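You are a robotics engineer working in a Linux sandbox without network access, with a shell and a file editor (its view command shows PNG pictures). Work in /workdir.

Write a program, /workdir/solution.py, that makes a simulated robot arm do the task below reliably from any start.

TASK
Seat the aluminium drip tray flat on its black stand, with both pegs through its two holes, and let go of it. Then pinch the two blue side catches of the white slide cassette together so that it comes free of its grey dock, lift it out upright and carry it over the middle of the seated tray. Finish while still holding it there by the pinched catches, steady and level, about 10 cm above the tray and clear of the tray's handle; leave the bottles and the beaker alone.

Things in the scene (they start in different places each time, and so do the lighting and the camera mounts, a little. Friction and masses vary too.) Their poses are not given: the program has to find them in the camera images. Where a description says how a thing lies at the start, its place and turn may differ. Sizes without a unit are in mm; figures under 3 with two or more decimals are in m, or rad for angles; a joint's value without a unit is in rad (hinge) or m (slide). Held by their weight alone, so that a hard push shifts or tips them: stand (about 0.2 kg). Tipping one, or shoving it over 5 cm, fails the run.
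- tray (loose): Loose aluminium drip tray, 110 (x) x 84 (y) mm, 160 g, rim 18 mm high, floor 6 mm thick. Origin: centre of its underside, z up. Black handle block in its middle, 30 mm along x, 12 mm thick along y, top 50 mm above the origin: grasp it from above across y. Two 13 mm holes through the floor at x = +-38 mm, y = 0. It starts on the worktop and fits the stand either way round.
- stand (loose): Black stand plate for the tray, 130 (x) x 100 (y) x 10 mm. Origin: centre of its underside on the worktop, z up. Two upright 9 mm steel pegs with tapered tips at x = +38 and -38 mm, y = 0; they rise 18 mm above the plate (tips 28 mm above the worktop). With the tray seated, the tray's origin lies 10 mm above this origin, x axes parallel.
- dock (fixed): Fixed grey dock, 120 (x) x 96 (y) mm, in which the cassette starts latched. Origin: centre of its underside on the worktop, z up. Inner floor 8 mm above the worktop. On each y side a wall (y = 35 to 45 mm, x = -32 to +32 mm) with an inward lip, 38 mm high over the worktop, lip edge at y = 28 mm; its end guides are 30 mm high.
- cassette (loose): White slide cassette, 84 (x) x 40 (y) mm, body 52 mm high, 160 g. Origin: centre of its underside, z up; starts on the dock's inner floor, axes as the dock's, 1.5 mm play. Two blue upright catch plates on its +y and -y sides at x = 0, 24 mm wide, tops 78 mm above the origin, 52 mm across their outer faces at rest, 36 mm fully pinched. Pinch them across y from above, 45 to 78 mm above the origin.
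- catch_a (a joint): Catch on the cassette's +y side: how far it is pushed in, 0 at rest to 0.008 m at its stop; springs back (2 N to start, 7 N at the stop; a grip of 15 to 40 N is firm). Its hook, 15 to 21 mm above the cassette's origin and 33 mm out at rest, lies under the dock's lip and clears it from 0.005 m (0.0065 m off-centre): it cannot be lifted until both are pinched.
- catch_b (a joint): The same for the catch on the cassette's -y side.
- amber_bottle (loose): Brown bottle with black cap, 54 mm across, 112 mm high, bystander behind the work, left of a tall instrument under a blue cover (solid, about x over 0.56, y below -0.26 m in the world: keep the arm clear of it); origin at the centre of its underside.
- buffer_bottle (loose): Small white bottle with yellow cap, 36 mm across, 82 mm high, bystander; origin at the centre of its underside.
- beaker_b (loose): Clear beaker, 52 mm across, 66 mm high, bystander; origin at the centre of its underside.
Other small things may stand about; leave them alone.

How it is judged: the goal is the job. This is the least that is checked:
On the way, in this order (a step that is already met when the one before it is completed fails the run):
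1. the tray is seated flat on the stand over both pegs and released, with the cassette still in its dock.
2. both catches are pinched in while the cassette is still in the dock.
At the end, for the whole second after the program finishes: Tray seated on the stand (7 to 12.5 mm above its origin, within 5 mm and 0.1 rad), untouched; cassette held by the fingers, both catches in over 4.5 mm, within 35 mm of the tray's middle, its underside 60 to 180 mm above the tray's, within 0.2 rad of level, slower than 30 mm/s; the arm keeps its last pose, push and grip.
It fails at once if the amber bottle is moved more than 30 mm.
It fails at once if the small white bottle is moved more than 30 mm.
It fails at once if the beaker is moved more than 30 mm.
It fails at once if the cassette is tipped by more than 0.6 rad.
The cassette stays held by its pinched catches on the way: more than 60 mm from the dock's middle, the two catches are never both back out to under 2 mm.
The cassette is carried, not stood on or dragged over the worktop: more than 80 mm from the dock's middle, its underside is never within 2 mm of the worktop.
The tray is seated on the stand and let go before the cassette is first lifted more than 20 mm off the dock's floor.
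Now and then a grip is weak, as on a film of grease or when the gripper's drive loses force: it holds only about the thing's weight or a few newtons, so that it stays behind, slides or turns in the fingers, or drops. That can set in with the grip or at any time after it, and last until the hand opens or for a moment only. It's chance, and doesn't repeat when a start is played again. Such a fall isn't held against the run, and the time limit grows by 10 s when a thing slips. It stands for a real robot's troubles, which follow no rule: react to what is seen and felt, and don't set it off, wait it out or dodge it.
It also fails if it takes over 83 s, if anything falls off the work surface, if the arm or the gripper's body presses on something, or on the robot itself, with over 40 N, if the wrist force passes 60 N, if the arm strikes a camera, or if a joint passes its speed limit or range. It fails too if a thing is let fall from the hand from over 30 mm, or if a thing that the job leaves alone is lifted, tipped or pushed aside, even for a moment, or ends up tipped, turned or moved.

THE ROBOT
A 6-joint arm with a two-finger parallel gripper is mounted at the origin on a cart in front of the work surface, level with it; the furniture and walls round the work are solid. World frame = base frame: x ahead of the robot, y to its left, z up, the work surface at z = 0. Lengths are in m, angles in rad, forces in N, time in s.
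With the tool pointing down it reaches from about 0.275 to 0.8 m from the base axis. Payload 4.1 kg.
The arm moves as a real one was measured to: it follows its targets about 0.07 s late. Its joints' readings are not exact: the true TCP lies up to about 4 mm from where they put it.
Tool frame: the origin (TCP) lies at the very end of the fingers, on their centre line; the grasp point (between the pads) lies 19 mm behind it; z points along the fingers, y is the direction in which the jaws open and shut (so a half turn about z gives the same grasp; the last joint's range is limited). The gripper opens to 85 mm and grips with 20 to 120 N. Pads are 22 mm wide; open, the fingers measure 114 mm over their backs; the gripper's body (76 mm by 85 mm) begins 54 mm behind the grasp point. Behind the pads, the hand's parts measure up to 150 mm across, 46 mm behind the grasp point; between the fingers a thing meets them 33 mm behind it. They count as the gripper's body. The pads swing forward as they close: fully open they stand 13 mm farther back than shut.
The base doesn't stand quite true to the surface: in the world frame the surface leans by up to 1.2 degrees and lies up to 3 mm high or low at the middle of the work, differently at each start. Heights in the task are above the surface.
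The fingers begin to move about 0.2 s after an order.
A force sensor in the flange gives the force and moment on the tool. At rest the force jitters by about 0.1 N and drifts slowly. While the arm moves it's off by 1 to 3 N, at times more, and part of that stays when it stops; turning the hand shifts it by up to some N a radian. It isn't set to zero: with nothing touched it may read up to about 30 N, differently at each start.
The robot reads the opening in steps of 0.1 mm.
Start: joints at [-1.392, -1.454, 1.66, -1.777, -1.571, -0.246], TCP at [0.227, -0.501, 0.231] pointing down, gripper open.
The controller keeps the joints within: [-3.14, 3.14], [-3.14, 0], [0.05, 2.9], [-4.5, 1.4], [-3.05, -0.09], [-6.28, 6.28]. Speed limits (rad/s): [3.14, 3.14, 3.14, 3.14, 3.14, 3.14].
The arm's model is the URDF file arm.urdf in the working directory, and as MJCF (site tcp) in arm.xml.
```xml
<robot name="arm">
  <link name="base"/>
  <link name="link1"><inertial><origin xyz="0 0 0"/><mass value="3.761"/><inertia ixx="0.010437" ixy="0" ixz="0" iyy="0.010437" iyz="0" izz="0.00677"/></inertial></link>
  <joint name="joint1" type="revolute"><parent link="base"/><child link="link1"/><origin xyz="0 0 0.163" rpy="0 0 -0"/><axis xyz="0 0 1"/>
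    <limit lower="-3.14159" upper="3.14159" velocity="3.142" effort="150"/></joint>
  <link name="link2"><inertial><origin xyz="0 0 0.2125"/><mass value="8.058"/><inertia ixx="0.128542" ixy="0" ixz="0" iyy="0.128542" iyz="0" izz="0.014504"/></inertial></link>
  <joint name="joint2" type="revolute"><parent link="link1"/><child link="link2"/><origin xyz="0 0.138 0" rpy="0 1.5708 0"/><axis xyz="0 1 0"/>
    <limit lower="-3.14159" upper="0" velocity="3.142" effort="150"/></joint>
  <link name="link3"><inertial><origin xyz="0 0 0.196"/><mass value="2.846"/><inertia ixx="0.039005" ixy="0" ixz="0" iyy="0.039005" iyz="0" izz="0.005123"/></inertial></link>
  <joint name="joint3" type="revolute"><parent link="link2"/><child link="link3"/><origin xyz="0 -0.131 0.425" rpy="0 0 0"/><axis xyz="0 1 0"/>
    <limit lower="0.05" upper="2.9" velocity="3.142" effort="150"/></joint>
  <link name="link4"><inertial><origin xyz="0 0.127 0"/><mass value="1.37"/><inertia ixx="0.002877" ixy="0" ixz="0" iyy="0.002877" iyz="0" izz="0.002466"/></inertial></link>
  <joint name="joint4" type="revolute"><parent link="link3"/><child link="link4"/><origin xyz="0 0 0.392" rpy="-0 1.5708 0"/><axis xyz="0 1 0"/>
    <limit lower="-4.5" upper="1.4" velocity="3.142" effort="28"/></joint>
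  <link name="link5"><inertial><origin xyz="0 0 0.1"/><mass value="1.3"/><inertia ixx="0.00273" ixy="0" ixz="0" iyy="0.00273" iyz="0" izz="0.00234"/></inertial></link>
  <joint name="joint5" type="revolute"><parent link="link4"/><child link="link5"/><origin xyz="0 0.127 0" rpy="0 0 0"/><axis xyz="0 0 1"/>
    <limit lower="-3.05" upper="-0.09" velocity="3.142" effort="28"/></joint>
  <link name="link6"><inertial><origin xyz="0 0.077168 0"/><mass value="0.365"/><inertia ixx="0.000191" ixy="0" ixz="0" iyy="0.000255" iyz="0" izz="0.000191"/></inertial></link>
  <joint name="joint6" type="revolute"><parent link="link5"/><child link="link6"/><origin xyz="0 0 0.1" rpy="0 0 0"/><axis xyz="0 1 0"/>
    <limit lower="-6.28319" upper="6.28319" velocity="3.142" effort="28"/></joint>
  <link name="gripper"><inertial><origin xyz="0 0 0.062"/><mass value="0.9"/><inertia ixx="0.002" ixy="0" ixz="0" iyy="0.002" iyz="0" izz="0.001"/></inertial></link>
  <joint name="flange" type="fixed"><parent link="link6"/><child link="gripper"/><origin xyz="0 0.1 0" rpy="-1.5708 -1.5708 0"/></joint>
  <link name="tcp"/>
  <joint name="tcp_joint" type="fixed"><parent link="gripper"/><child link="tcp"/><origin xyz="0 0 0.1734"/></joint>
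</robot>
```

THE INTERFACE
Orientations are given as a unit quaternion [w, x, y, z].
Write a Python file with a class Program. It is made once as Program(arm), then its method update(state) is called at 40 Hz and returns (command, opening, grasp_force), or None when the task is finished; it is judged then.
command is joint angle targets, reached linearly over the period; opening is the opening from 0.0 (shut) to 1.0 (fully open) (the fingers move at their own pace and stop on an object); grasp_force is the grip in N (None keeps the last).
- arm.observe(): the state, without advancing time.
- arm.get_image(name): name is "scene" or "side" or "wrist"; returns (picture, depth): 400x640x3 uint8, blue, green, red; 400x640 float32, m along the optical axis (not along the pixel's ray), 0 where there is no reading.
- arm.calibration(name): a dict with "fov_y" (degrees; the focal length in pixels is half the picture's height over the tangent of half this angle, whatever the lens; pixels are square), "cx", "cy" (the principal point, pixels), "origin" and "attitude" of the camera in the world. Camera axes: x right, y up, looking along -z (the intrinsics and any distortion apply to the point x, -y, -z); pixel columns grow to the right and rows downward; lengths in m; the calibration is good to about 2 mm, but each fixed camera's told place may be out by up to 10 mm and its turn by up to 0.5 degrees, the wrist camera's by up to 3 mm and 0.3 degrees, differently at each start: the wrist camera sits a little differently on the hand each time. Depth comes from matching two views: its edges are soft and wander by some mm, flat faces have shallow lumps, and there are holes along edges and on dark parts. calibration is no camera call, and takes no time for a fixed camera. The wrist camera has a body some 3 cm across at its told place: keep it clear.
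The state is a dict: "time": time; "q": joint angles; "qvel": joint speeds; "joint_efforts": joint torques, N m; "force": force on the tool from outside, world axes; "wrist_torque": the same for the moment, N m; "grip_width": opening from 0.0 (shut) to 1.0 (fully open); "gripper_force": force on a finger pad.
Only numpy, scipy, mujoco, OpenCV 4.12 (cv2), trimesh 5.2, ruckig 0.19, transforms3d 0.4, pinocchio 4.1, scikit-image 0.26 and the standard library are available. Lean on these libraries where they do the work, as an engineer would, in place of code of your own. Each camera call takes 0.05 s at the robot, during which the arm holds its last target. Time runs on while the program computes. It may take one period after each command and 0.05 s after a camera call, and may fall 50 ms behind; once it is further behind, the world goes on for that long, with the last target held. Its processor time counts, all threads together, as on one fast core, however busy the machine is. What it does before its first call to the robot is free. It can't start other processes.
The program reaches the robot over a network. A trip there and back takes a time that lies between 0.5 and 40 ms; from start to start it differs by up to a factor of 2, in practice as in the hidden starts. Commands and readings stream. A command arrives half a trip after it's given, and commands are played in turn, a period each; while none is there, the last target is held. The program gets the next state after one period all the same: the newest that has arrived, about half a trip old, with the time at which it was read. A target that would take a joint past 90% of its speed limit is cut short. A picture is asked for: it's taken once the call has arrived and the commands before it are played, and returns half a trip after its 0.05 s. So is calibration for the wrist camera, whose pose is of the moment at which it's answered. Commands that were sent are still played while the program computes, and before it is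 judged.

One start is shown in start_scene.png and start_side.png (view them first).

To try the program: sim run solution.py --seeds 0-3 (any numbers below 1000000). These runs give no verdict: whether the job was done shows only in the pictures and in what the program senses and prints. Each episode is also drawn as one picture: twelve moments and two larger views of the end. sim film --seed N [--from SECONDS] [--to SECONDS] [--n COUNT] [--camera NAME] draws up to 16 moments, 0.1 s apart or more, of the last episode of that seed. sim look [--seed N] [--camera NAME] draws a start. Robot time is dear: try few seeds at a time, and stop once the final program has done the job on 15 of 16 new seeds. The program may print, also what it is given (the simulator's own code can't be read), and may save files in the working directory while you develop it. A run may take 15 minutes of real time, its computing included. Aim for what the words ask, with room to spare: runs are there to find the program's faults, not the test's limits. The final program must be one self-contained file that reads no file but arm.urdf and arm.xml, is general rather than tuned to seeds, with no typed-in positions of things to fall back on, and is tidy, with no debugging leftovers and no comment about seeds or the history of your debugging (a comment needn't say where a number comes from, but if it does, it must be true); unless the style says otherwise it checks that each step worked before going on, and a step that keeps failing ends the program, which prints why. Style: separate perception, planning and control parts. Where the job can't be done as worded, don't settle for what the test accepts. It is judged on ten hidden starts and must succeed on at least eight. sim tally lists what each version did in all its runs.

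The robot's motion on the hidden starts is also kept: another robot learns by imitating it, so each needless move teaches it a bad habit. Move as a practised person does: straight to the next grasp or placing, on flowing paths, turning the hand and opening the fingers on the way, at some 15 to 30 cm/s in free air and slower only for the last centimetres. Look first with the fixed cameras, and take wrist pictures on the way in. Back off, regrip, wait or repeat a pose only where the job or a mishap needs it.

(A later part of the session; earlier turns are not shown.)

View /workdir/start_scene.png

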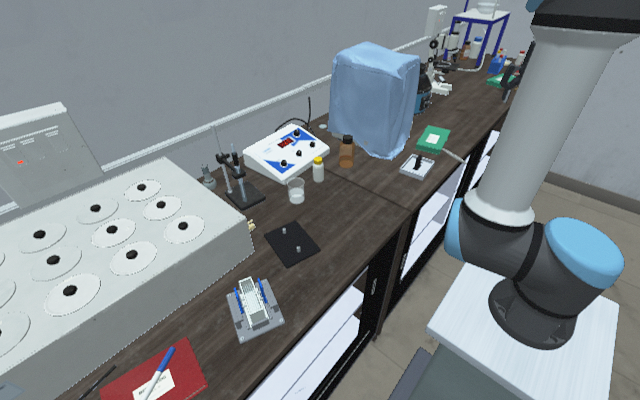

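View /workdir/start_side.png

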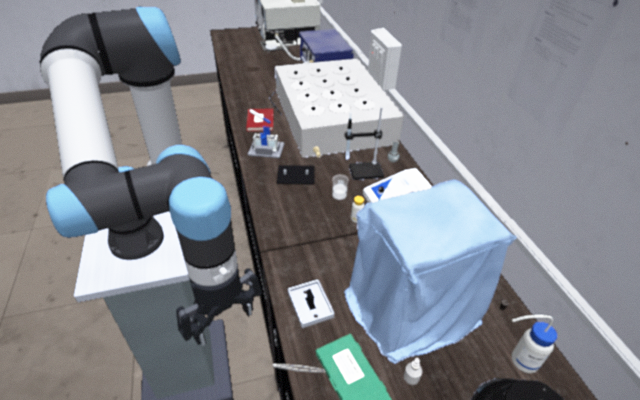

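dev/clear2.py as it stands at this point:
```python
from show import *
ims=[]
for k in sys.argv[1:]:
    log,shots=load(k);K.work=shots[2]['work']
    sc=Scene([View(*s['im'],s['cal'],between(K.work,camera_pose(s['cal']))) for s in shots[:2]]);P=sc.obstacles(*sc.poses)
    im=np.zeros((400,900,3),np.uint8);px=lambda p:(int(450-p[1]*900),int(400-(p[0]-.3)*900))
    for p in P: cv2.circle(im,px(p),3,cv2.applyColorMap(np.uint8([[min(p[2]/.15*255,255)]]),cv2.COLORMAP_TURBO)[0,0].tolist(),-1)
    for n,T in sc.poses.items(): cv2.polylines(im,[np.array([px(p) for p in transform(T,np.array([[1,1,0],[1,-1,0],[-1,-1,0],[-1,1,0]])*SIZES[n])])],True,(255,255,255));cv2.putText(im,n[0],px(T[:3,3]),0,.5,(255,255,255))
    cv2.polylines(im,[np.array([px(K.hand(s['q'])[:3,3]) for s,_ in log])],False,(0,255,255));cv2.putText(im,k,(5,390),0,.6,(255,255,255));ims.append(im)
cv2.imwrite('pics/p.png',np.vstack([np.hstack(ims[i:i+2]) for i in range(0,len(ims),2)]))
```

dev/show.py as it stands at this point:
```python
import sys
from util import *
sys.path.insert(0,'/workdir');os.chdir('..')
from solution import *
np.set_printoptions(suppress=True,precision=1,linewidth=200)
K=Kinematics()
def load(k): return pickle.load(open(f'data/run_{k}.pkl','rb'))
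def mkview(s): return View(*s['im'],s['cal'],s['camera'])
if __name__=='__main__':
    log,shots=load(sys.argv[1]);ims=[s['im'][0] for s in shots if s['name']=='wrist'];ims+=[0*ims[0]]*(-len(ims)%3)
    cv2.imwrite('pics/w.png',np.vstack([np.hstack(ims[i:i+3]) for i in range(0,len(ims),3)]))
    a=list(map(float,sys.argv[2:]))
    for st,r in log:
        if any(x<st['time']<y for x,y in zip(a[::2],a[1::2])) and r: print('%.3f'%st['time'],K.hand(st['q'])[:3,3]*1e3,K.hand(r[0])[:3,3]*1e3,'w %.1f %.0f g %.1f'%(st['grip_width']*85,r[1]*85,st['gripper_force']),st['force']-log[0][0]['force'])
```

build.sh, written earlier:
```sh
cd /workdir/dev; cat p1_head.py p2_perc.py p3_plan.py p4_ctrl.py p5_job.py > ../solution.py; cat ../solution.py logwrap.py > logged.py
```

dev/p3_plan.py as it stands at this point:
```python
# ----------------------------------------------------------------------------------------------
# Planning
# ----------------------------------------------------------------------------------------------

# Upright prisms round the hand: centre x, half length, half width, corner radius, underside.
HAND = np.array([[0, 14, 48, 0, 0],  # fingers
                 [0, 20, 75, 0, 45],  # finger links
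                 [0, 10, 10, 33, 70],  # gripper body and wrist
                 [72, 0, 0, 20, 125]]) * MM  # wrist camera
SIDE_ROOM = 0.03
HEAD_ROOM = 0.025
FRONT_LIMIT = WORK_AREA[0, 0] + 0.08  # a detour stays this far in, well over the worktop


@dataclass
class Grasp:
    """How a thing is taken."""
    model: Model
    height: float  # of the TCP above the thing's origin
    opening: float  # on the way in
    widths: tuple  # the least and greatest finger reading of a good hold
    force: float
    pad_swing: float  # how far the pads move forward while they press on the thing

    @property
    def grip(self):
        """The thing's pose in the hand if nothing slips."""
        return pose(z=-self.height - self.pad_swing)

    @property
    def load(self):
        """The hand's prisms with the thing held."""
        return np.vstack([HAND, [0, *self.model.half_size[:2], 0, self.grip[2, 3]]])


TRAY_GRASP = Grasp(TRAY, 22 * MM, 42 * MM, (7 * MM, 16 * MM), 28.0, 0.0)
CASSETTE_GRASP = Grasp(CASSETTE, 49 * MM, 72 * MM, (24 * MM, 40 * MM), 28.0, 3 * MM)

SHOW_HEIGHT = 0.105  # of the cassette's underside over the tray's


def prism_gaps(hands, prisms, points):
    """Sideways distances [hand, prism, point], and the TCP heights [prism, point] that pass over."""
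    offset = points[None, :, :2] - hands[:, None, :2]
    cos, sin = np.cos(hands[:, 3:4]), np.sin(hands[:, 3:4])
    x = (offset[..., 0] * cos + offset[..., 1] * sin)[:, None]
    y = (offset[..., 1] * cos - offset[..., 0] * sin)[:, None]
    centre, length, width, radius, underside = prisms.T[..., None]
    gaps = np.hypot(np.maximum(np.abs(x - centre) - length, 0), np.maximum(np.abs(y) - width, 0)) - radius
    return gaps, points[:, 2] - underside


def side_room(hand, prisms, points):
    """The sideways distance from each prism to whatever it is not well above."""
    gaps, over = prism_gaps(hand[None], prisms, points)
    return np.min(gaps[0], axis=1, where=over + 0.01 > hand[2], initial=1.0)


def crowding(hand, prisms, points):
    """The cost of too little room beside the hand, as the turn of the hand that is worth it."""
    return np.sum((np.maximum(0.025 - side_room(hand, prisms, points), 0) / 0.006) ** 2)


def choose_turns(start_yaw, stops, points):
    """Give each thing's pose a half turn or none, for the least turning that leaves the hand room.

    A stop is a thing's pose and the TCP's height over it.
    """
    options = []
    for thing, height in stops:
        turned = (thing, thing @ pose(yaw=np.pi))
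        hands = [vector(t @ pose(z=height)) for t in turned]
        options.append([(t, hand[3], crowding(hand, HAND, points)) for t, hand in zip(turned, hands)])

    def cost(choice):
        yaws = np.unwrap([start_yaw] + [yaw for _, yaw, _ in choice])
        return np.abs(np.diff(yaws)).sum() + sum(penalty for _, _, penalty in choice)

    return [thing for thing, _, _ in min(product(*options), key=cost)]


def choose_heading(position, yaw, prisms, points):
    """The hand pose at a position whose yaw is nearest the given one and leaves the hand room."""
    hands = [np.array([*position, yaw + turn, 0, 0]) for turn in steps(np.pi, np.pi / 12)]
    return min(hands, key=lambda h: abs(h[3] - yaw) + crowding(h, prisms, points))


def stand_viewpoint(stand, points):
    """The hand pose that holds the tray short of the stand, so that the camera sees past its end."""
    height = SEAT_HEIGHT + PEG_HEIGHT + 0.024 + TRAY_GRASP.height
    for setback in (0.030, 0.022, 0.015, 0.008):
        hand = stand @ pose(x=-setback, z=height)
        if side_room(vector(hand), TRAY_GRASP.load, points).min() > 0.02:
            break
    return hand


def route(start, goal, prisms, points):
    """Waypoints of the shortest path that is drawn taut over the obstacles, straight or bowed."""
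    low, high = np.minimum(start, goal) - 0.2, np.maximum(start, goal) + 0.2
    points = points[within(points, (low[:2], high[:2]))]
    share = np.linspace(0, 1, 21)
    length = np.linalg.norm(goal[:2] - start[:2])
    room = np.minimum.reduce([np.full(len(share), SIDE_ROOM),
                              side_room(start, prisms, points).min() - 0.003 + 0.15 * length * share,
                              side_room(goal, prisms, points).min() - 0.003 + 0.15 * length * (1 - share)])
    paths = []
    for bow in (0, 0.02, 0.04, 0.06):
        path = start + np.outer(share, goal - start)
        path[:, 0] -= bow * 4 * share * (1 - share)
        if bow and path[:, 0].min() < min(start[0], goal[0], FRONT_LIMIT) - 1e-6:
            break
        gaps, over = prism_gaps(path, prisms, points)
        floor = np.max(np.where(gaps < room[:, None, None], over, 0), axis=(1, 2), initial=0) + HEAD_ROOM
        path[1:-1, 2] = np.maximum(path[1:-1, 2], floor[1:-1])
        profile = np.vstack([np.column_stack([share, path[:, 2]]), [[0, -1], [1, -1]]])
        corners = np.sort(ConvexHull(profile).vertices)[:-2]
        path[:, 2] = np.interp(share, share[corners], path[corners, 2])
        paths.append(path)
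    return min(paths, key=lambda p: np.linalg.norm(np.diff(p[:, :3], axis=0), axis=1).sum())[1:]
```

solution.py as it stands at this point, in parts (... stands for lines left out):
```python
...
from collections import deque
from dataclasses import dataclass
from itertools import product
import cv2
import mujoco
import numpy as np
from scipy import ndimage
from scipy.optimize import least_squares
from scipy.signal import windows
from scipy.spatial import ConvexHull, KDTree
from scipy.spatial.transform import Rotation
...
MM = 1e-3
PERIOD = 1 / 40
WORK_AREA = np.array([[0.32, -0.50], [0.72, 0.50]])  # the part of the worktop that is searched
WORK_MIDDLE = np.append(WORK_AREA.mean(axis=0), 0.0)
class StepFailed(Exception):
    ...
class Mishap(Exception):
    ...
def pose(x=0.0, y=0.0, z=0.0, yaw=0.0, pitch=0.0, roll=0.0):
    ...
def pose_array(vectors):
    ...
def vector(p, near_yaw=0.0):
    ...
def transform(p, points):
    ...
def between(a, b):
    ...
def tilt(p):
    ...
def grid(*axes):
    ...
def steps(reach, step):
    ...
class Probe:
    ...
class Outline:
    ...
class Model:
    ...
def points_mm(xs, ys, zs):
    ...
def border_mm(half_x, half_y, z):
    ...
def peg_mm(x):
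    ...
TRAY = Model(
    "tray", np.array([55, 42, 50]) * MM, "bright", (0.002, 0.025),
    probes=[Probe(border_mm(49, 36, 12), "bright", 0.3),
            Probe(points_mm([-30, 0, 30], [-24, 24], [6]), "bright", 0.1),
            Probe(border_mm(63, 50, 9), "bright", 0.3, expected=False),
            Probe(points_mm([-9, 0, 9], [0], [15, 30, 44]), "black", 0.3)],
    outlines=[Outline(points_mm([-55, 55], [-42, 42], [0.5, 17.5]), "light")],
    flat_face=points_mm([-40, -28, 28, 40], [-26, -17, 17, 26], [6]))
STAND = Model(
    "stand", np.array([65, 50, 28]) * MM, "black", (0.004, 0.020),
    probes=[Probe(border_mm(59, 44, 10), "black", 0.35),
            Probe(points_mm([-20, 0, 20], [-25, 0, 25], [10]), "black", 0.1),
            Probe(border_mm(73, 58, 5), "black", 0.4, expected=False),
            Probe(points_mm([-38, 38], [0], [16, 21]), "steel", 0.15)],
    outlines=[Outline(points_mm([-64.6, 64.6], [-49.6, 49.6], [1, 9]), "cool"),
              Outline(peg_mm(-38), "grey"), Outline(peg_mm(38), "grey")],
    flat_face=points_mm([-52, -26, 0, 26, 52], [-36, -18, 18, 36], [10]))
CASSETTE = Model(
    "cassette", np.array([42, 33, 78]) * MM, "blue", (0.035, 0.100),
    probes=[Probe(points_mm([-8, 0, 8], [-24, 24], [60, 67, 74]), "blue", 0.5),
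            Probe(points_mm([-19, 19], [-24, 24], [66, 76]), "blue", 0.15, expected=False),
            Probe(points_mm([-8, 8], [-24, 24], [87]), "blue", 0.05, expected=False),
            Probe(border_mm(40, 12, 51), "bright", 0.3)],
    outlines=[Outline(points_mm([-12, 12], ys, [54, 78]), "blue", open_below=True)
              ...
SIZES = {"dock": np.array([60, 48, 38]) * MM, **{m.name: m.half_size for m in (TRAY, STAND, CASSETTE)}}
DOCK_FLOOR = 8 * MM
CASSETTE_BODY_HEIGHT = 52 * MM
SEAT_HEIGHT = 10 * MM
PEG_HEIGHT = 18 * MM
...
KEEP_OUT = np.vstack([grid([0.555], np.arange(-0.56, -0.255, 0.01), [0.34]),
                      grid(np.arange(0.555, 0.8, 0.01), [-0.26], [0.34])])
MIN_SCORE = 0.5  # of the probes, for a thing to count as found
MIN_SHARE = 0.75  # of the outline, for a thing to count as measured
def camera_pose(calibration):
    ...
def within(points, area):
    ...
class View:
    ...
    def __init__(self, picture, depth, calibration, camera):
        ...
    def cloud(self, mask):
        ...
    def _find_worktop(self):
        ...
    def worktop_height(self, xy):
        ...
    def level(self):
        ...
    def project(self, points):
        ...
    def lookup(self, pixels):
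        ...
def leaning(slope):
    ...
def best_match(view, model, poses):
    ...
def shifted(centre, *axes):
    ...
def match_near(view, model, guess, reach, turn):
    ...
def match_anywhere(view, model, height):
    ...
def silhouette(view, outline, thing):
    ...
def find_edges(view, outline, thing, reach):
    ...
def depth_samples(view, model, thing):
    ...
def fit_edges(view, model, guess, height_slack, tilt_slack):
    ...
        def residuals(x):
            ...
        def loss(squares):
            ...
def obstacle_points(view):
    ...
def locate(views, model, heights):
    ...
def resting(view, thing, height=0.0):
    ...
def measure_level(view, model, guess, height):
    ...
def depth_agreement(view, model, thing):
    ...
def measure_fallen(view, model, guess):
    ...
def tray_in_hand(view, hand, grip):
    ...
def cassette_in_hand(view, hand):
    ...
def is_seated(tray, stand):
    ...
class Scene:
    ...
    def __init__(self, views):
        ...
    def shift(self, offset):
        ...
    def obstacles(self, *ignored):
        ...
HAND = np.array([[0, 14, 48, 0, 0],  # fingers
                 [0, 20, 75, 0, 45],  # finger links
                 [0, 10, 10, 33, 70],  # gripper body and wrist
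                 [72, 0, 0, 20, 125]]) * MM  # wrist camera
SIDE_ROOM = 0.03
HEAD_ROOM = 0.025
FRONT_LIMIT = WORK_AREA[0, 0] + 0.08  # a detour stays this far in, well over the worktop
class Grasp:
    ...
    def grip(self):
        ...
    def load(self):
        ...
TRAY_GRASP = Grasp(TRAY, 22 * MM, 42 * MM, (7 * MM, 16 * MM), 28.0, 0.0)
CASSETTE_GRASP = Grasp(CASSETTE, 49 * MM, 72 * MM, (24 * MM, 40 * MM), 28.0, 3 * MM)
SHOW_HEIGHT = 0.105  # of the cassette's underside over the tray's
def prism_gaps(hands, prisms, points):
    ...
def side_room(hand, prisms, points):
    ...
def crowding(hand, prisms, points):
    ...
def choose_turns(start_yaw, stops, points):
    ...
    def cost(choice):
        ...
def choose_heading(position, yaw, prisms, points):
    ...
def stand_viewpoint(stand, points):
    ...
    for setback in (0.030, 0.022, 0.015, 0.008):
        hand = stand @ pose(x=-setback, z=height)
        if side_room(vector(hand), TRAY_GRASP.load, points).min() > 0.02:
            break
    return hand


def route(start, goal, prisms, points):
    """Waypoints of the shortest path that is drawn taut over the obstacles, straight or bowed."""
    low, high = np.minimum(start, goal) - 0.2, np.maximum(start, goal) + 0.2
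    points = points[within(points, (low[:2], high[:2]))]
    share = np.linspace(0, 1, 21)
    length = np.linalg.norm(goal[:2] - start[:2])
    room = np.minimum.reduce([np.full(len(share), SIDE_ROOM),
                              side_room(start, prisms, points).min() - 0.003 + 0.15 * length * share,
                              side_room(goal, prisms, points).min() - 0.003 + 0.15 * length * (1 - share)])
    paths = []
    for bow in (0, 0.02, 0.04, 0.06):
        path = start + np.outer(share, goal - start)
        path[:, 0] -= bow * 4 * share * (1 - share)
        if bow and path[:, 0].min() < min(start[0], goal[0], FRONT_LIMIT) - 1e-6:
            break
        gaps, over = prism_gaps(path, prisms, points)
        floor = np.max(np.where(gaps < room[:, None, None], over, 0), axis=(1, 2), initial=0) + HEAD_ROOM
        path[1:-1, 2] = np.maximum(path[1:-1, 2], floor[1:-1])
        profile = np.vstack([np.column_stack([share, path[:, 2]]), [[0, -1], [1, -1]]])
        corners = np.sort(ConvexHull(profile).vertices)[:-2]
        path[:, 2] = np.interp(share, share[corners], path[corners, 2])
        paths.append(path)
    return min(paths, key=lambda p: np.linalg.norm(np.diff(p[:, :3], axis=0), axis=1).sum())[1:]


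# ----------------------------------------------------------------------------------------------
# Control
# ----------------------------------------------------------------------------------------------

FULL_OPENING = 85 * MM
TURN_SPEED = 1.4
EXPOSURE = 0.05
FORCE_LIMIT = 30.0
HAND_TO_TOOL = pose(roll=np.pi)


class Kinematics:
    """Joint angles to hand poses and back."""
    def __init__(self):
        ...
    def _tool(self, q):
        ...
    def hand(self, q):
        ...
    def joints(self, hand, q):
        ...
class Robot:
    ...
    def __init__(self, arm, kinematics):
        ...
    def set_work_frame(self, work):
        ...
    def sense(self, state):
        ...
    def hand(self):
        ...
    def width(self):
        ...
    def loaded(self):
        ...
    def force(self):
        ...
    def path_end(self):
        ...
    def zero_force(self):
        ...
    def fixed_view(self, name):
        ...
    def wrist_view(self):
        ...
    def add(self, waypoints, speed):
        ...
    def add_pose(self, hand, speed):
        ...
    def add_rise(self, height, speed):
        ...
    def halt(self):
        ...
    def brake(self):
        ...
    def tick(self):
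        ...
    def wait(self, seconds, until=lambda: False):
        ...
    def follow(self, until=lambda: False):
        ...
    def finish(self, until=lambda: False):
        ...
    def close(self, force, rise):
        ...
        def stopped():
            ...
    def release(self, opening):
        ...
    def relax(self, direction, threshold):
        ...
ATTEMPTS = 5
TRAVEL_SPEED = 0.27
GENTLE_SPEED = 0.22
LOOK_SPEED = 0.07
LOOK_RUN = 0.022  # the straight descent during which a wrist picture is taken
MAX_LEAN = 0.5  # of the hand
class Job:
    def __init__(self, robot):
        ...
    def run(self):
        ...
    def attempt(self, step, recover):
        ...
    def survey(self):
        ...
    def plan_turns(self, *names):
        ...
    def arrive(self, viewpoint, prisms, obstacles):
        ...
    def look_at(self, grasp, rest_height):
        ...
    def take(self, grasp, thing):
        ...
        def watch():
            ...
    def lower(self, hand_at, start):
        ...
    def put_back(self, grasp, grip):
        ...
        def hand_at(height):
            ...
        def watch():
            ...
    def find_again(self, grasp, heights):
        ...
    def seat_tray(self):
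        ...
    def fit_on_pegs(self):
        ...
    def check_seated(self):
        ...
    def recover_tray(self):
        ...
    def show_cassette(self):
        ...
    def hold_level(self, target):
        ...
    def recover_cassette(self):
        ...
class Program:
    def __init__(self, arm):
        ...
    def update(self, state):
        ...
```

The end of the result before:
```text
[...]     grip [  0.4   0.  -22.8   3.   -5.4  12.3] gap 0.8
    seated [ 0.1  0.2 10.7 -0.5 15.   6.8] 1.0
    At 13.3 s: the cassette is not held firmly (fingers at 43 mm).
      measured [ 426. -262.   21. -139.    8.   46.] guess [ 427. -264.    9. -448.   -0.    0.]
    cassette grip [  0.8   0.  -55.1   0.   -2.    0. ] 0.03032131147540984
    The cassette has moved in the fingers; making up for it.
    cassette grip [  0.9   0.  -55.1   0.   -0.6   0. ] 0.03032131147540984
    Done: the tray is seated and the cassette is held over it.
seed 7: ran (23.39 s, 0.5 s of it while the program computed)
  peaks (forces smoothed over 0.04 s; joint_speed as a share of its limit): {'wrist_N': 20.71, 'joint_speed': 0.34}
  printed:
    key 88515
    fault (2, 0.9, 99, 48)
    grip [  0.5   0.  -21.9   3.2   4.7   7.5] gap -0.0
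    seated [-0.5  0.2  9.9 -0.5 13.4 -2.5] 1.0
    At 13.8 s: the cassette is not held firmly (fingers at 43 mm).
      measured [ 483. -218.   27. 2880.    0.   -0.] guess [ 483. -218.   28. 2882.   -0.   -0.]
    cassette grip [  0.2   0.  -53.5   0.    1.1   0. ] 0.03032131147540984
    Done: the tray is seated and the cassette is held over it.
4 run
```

```bash
cd /workdir/dev; python clear2.py 36184 26158; cat > t8.py <<'E'
from show import *
log,shots=load('36184');K.work=shots[2]['work']
V=[View(*s['im'],s['cal'],between(K.work,camera_pose(s['cal']))) for s in shots[:2]];sc=Scene(V);print(vector(sc.poses['stand'])*1e3)
for v in V:
    P=obstacle_points(v);print((P[(np.linalg.norm(P[:,:2]-[.54,-.19],axis=1)<.07)]*1e3).round().tolist())
E
python t8.py
```

View /workdir/pics/p.png

```text
[ 537.2 -221.8   -0.1  -90.2    0.2    0.2]
[[504.0, -222.0, 20.0], [506.0, -219.0, 17.0], [579.0, -237.0, 17.0], [573.0, -228.0, 17.0]]
[[498.0, -217.0, 23.0], [498.0, -210.0, 19.0], [503.0, -213.0, 21.0], [505.0, -206.0, 17.0], [510.0, -206.0, 16.0], [576.0, -227.0, 17.0]]
```

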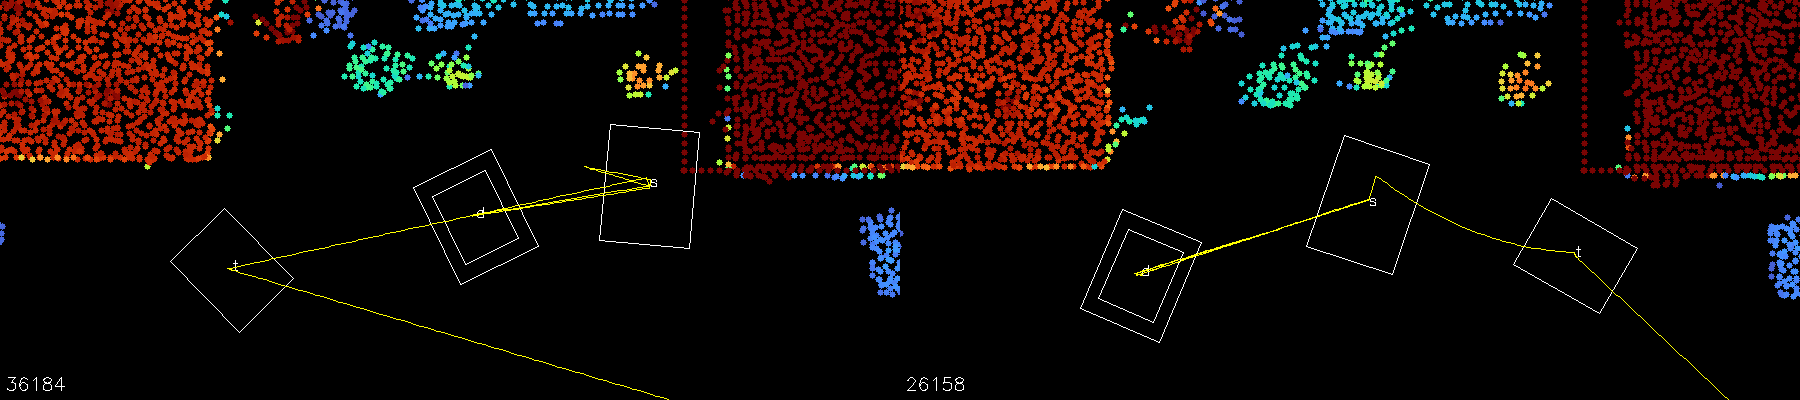

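```bash
cd /workdir/dev; cat > t9.py <<'E'
from show import *
log,shots=load('36184');K.work=shots[2]['work']
sc=Scene([View(*s['im'],s['cal'],between(K.work,camera_pose(s['cal']))) for s in shots[:2]]);P=sc.obstacles(*sc.poses)
rng=np.random.default_rng(0);start=np.array([.227,-.501,.231,-1.146,0,0]);up=np.array([0,0,.022,0,0,0])
for x,y in((.537,-.215),(.50,-.23),(.48,-.26),(.46,-.30)):
  o=[]
  for yaw in np.arange(-1.5,1.6,.5):
    T,S,C=choose_turns(start[3],[(pose(x,y,0,yaw),.022),(pose(.48,.05,0,.2),.032),(pose(.44,.3,.008,-.3),.049)],P)
    g=vector(T@pose(z=.085),start[3]);r=route(start,g+up,HAND,P);a=vector(T@pose(z=.047),g[3]);b=vector(stand_viewpoint(S,P),a[3]);r2=route(a,b+up,TRAY_GRASP.load,P)
    o.append('%5.1f z%.2f/%.2f'%(g[3],r[8:,2].max(),r2[:,2].max()))
  print('tray',x,y,*o);o=[]
  for yaw,ty in product((-.5,0,.5),(0,1.2,-.8)):
    T,S,C=choose_turns(start[3],[(pose(.45,.05,0,ty),.022),(pose(x,y,0,yaw),.032),(pose(.44,.3,.008,-.3),.049)],P)
    a=vector(T@pose(z=.047),start[3]);b=vector(stand_viewpoint(S,P),a[3]);r=route(a,b+up,TRAY_GRASP.load,P)
    c=vector(S@pose(z=.077),b[3]);d=vector(C@pose(z=.113),c[3]);r2=route(c,d+up,HAND,P);e=d+[0,0,.012,0,0,0];f=choose_heading([x,y,.167],e[3],CASSETTE_GRASP.load,P);r3=route(e,f,CASSETTE_GRASP.load,P)
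    o.append('%4.1f %.2f/%.2f/%.2f t%4.1f|'%(b[3],r[:,2].max(),r2[:,2].max(),r3[:,2].max(),f[3]-e[3]))
  print('stand',x,y,*o)
E
python t9.py
```

```text
tray 0.537 -0.215   1.6 z0.32/0.10  -4.1 z0.18/0.10  -3.6 z0.18/0.10   0.0 z0.24/0.10  -2.6 z0.32/0.10  -2.1 z0.32/0.10   1.5 z0.32/0.10
stand 0.537 -0.215 -3.6 0.10/0.14/0.17 t-0.8| -3.6 0.10/0.14/0.17 t-0.8| -3.6 0.10/0.14/0.17 t-0.8|  0.0 0.10/0.14/0.17 t 2.4| -3.1 0.10/0.14/0.17 t-0.8|  0.0 0.10/0.14/0.17 t 2.4|  0.5 0.10/0.14/0.17 t 2.4| -2.6 0.10/0.14/0.17 t-0.8|  0.5 0.10/0.14/0.17 t 2.4|
tray 0.5 -0.23  -1.5 z0.32/0.10  -4.1 z0.18/0.10  -3.6 z0.18/0.10  -3.1 z0.18/0.10  -2.6 z0.18/0.10  -2.1 z0.18/0.10  -1.6 z0.18/0.10
stand 0.5 -0.23 -3.6 0.10/0.14/0.17 t-0.3| -3.6 0.10/0.14/0.17 t-0.3| -3.6 0.10/0.14/0.17 t-0.3| -3.1 0.10/0.14/0.17 t-0.3| -3.1 0.10/0.14/0.17 t-0.3| -3.1 0.10/0.14/0.17 t-0.3|  0.5 0.10/0.14/0.17 t 2.9| -2.6 0.10/0.14/0.17 t-0.3|  0.5 0.10/0.14/0.17 t 2.9|
tray 0.48 -0.26  -1.5 z0.18/0.10  -4.1 z0.18/0.10  -3.6 z0.18/0.10  -3.1 z0.18/0.10  -2.6 z0.18/0.10  -2.1 z0.18/0.10  -1.6 z0.18/0.10
stand 0.48 -0.26 -3.6 0.10/0.14/0.17 t 0.0| -3.6 0.10/0.14/0.17 t 0.0| -3.6 0.10/0.14/0.17 t 0.0| -3.1 0.10/0.14/0.17 t 0.0| -3.1 0.10/0.14/0.17 t 0.0| -3.1 0.10/0.14/0.17 t 0.0| -2.6 0.10/0.14/0.17 t 0.0| -2.6 0.10/0.14/0.17 t 0.0| -2.6 0.10/0.14/0.17 t 0.0|
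tray 0.46 -0.3  -1.5 z0.18/0.10  -1.0 z0.18/0.10  -3.6 z0.18/0.10  -3.1 z0.18/0.10  -2.6 z0.18/0.10  -2.1 z0.18/0.10  -1.6 z0.18/0.10
stand 0.46 -0.3 -3.6 0.10/0.14/0.17 t 0.0| -3.6 0.10/0.14/0.17 t 0.0| -3.6 0.10/0.14/0.17 t 0.0| -3.1 0.10/0.14/0.17 t 0.0| -3.1 0.10/0.14/0.17 t 0.0| -3.1 0.10/0.14/0.17 t 0.0| -2.6 0.10/0.14/0.17 t 0.0| -2.6 0.10/0.14/0.17 t 0.0| -2.6 0.10/0.14/0.17 t 0.0|
```

```bash
cd /workdir/dev; python - <<'E'
s=open('p3_plan.py').read()
a=s.index('def route')
s=s[:a]+'''def route(start, goal, prisms, points):
    """Waypoints of a short path that is drawn taut over the obstacles.

    If the straight line is not free, paths that bow towards the robot or turn the hand early
    are tried as well.
    """
    low, high = np.minimum(start, goal) - 0.15, np.maximum(start, goal) + 0.15
    points = points[within(points, (low[:2], high[:2]))]
    share = np.linspace(0, 1, 21)
    length = np.linalg.norm(goal[:2] - start[:2])
    room = np.minimum.reduce([np.full(len(share), SIDE_ROOM),
                              side_room(start, prisms, points).min() - 0.003 + 0.15 * length * share,
                              side_room(goal, prisms, points).min() - 0.003 + 0.15 * length * (1 - share)])
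    paths = []
    for bow, turned_by in product((0, 0.03, 0.06), (1, 0.65)):
        path = start + np.outer(share, goal - start)
        path[:, 0] -= bow * 4 * share * (1 - share)
        path[:, 3] = np.interp(share, [0, turned_by], [start[3], goal[3]])
        if bow and path[:, 0].min() < min(start[0], goal[0], FRONT_LIMIT) - 1e-6:
            break
        gaps, over = prism_gaps(path[1:-1], prisms, points)
        floor = np.max(np.where(gaps < room[1:-1, None, None], over, 0), axis=(1, 2), initial=0) + HEAD_ROOM
        if not bow and np.all(floor <= path[1:-1, 2]):
            return path[1:]
        path[1:-1, 2] = np.maximum(path[1:-1, 2], floor)
        profile = np.vstack([np.column_stack([share, path[:, 2]]), [[0, -1], [1, -1]]])
        corners = np.sort(ConvexHull(profile).vertices)[:-2]
        path[:, 2] = np.interp(share, share[corners], path[corners, 2])
        paths.append(path)
    return min(paths, key=lambda p: np.linalg.norm(np.diff(p[:, :3], axis=0), axis=1).sum())[1:]


'''
open('p3_plan.py','w').write(s)
E
sh build.sh; python t9.py | grep tray; cd ..; sim run solution.py --seeds 1000-1007
```

```text
tray 0.537 -0.215   1.6 z0.32/0.10  -4.1 z0.18/0.10  -3.6 z0.18/0.10   0.0 z0.24/0.10  -2.6 z0.32/0.10  -2.1 z0.32/0.10   1.5 z0.32/0.10
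tray 0.5 -0.23  -1.5 z0.32/0.10  -4.1 z0.18/0.10  -3.6 z0.18/0.10  -3.1 z0.18/0.10  -2.6 z0.18/0.10  -2.1 z0.18/0.10  -1.6 z0.18/0.10
tray 0.48 -0.26  -1.5 z0.18/0.10  -4.1 z0.18/0.10  -3.6 z0.18/0.10  -3.1 z0.18/0.10  -2.6 z0.18/0.10  -2.1 z0.18/0.10  -1.6 z0.18/0.10
tray 0.46 -0.3  -1.5 z0.18/0.10  -1.0 z0.18/0.10  -3.6 z0.18/0.10  -3.1 z0.18/0.10  -2.6 z0.18/0.10  -2.1 z0.18/0.10  -1.6 z0.18/0.10
seed 1000: ran (15.95 s, 0.33 s of it while the program computed)
  peaks (forces smoothed over 0.04 s; joint_speed as a share of its limit): {'wrist_N': 21.19, 'joint_speed': 0.34}
  printed:
    Done: the tray is seated and the cassette is held over it.
seed 1001: ran (14.02 s, 0.32 s of it while the program computed)
  peaks (forces smoothed over 0.04 s; joint_speed as a share of its limit): {'wrist_N': 20.97, 'joint_speed': 0.57}
  printed:
    Done: the tray is seated and the cassette is held over it.
seed 1002: ran (17.91 s, 0.37 s of it while the program computed)
  peaks (forces smoothed over 0.04 s; joint_speed as a share of its limit): {'wrist_N': 23.64, 'joint_speed': 0.33}
  printed:
    Done: the tray is seated and the cassette is held over it.
seed 1003: ran (14.42 s, 0.32 s of it while the program computed)
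  peaks (forces smoothed over 0.04 s; joint_speed as a share of its limit): {'wrist_N': 19.48, 'joint_speed': 0.2}
  printed:
    Done: the tray is seated and the cassette is held over it.
seed 1004: ran (16.15 s, 0.28 s of it while the program computed)
  peaks (forces smoothed over 0.04 s; joint_speed as a share of its limit): {'wrist_N': 22.64, 'joint_speed': 0.58}
  printed:
    Done: the tray is seated and the cassette is held over it.
seed 1005: ran (18.57 s, 0.31 s of it while the program computed)
  peaks (forces smoothed over 0.04 s; joint_speed as a share of its limit): {'wrist_N': 21.64, 'joint_speed': 0.62}
  printed:
    Done: the tray is seated and the cassette is held over it.
seed 1006: ran (14.0 s, 0.31 s of it while the program computed)
  peaks (forces smoothed over 0.04 s; joint_speed as a share of its limit): {'wrist_N': 21.96, 'joint_speed': 0.37}
  printed:
    Done: the tray is seated and the cassette is held over it.
seed 1007: ran (18.56 s, 0.31 s of it while the program computed)
  peaks (forces smoothed over 0.04 s; joint_speed as a share of its limit): {'wrist_N': 18.49, 'joint_speed': 0.28}
  printed:
    Done: the tray is seated and the cassette is held over it.
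seed 1000 drawn, picture: /workdir/pics/film_73_1000.png
seed 1001 drawn, picture: /workdir/pics/film_73_1001.png
seed 1002 drawn, picture: /workdir/pics/film_73_1002.png
seed 1003 drawn, picture: /workdir/pics/film_73_1003.png
seed 1004 drawn, picture: /workdir/pics/film_73_1004.png
seed 1005 drawn, picture: /workdir/pics/film_73_1005.png
seed 1006 drawn, picture: /workdir/pics/film_73_1006.png
seed 1007 drawn, picture: /workdir/pics/film_73_1007.png
8 run
```

```bash
cd /workdir/dev; python - <<'E'
s=open('p3_plan.py').read()
s=s.replace('''    paths = []
    for bow, turned_by in product((0, 0.03, 0.06), (1, 0.65)):''','''    sideways = np.array([start[1] - goal[1], goal[0] - start[0]]) / max(length, 1e-6)
    inwards = sideways if sideways[0] < 0 else -sideways
    paths = []
    for bow, turned_by in product((0, 0.03, 0.06, 0.1), (1, 0.65)):''')
s=s.replace('''        path[:, 0] -= bow * 4 * share * (1 - share)
''','''        path[:, :2] += np.outer(bow * 4 * share * (1 - share), inwards)
''')
s=s.replace('''        if bow and path[:, 0].min() < min(start[0], goal[0], FRONT_LIMIT) - 1e-6:
''','''        if bow and (path[:, 0].min() < min(start[0], goal[0], FRONT_LIMIT) - 1e-6
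                    or np.hypot(path[:, 0], path[:, 1]).min() < NEAR_LIMIT):
''')
s=s.replace('well over the worktop\n','well over the worktop\nNEAR_LIMIT = 0.33  # and this far from the base axis\n')
open('p3_plan.py','w').write(s)
E
sh build.sh; python t9.py | cut -c1-170; cat > ends.py <<'E'
import cv2,sys,numpy as np
ims=[]
for f in sys.argv[1:]:
    im=cv2.imread(f)[675:];im=cv2.resize(im,None,fx=.8,fy=.8,interpolation=cv2.INTER_AREA);cv2.putText(im,f.split('_')[-1][:-4],(5,40),0,.7,(0,255,0),2);ims.append(im)
cv2.imwrite('/workdir/pics/ends.png',np.vstack([np.hstack(ims[i:i+2]) for i in range(0,len(ims),2)]))
E
python ends.py ../pics/film_73_*.png
```

View /workdir/pics/ends.png

```text
tray 0.537 -0.215   1.6 z0.18/0.10  -4.1 z0.18/0.10  -3.6 z0.18/0.10   0.0 z0.18/0.10  -2.6 z0.32/0.10  -2.1 z0.32/0.10   1.5 z0.18/0.10
stand 0.537 -0.215 -3.6 0.10/0.14/0.17 t-0.8| -3.6 0.10/0.14/0.17 t-0.8| -3.6 0.10/0.14/0.17 t-0.8|  0.0 0.10/0.14/0.17 t 2.4| -3.1 0.10/0.14/0.17 t-0.8|  0.0 0.10/0.14/0
tray 0.5 -0.23  -1.5 z0.18/0.10  -4.1 z0.18/0.10  -3.6 z0.18/0.10  -3.1 z0.18/0.10  -2.6 z0.18/0.10  -2.1 z0.18/0.10  -1.6 z0.18/0.10
stand 0.5 -0.23 -3.6 0.10/0.14/0.17 t-0.3| -3.6 0.10/0.14/0.17 t-0.3| -3.6 0.10/0.14/0.17 t-0.3| -3.1 0.10/0.14/0.17 t-0.3| -3.1 0.10/0.14/0.17 t-0.3| -3.1 0.10/0.14/0.17
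tray 0.48 -0.26  -1.5 z0.18/0.10  -4.1 z0.18/0.10  -3.6 z0.18/0.10  -3.1 z0.18/0.10  -2.6 z0.18/0.10  -2.1 z0.18/0.10  -1.6 z0.18/0.10
stand 0.48 -0.26 -3.6 0.10/0.14/0.17 t 0.0| -3.6 0.10/0.14/0.17 t 0.0| -3.6 0.10/0.14/0.17 t 0.0| -3.1 0.10/0.14/0.17 t 0.0| -3.1 0.10/0.14/0.17 t 0.0| -3.1 0.10/0.14/0.1
tray 0.46 -0.3  -1.5 z0.18/0.10  -1.0 z0.18/0.10  -3.6 z0.18/0.10  -3.1 z0.18/0.10  -2.6 z0.18/0.10  -2.1 z0.18/0.10  -1.6 z0.18/0.10
stand 0.46 -0.3 -3.6 0.10/0.14/0.17 t 0.0| -3.6 0.10/0.14/0.17 t 0.0| -3.6 0.10/0.14/0.17 t 0.0| -3.1 0.10/0.14/0.17 t 0.0| -3.1 0.10/0.14/0.17 t 0.0| -3.1 0.10/0.14/0.17
```

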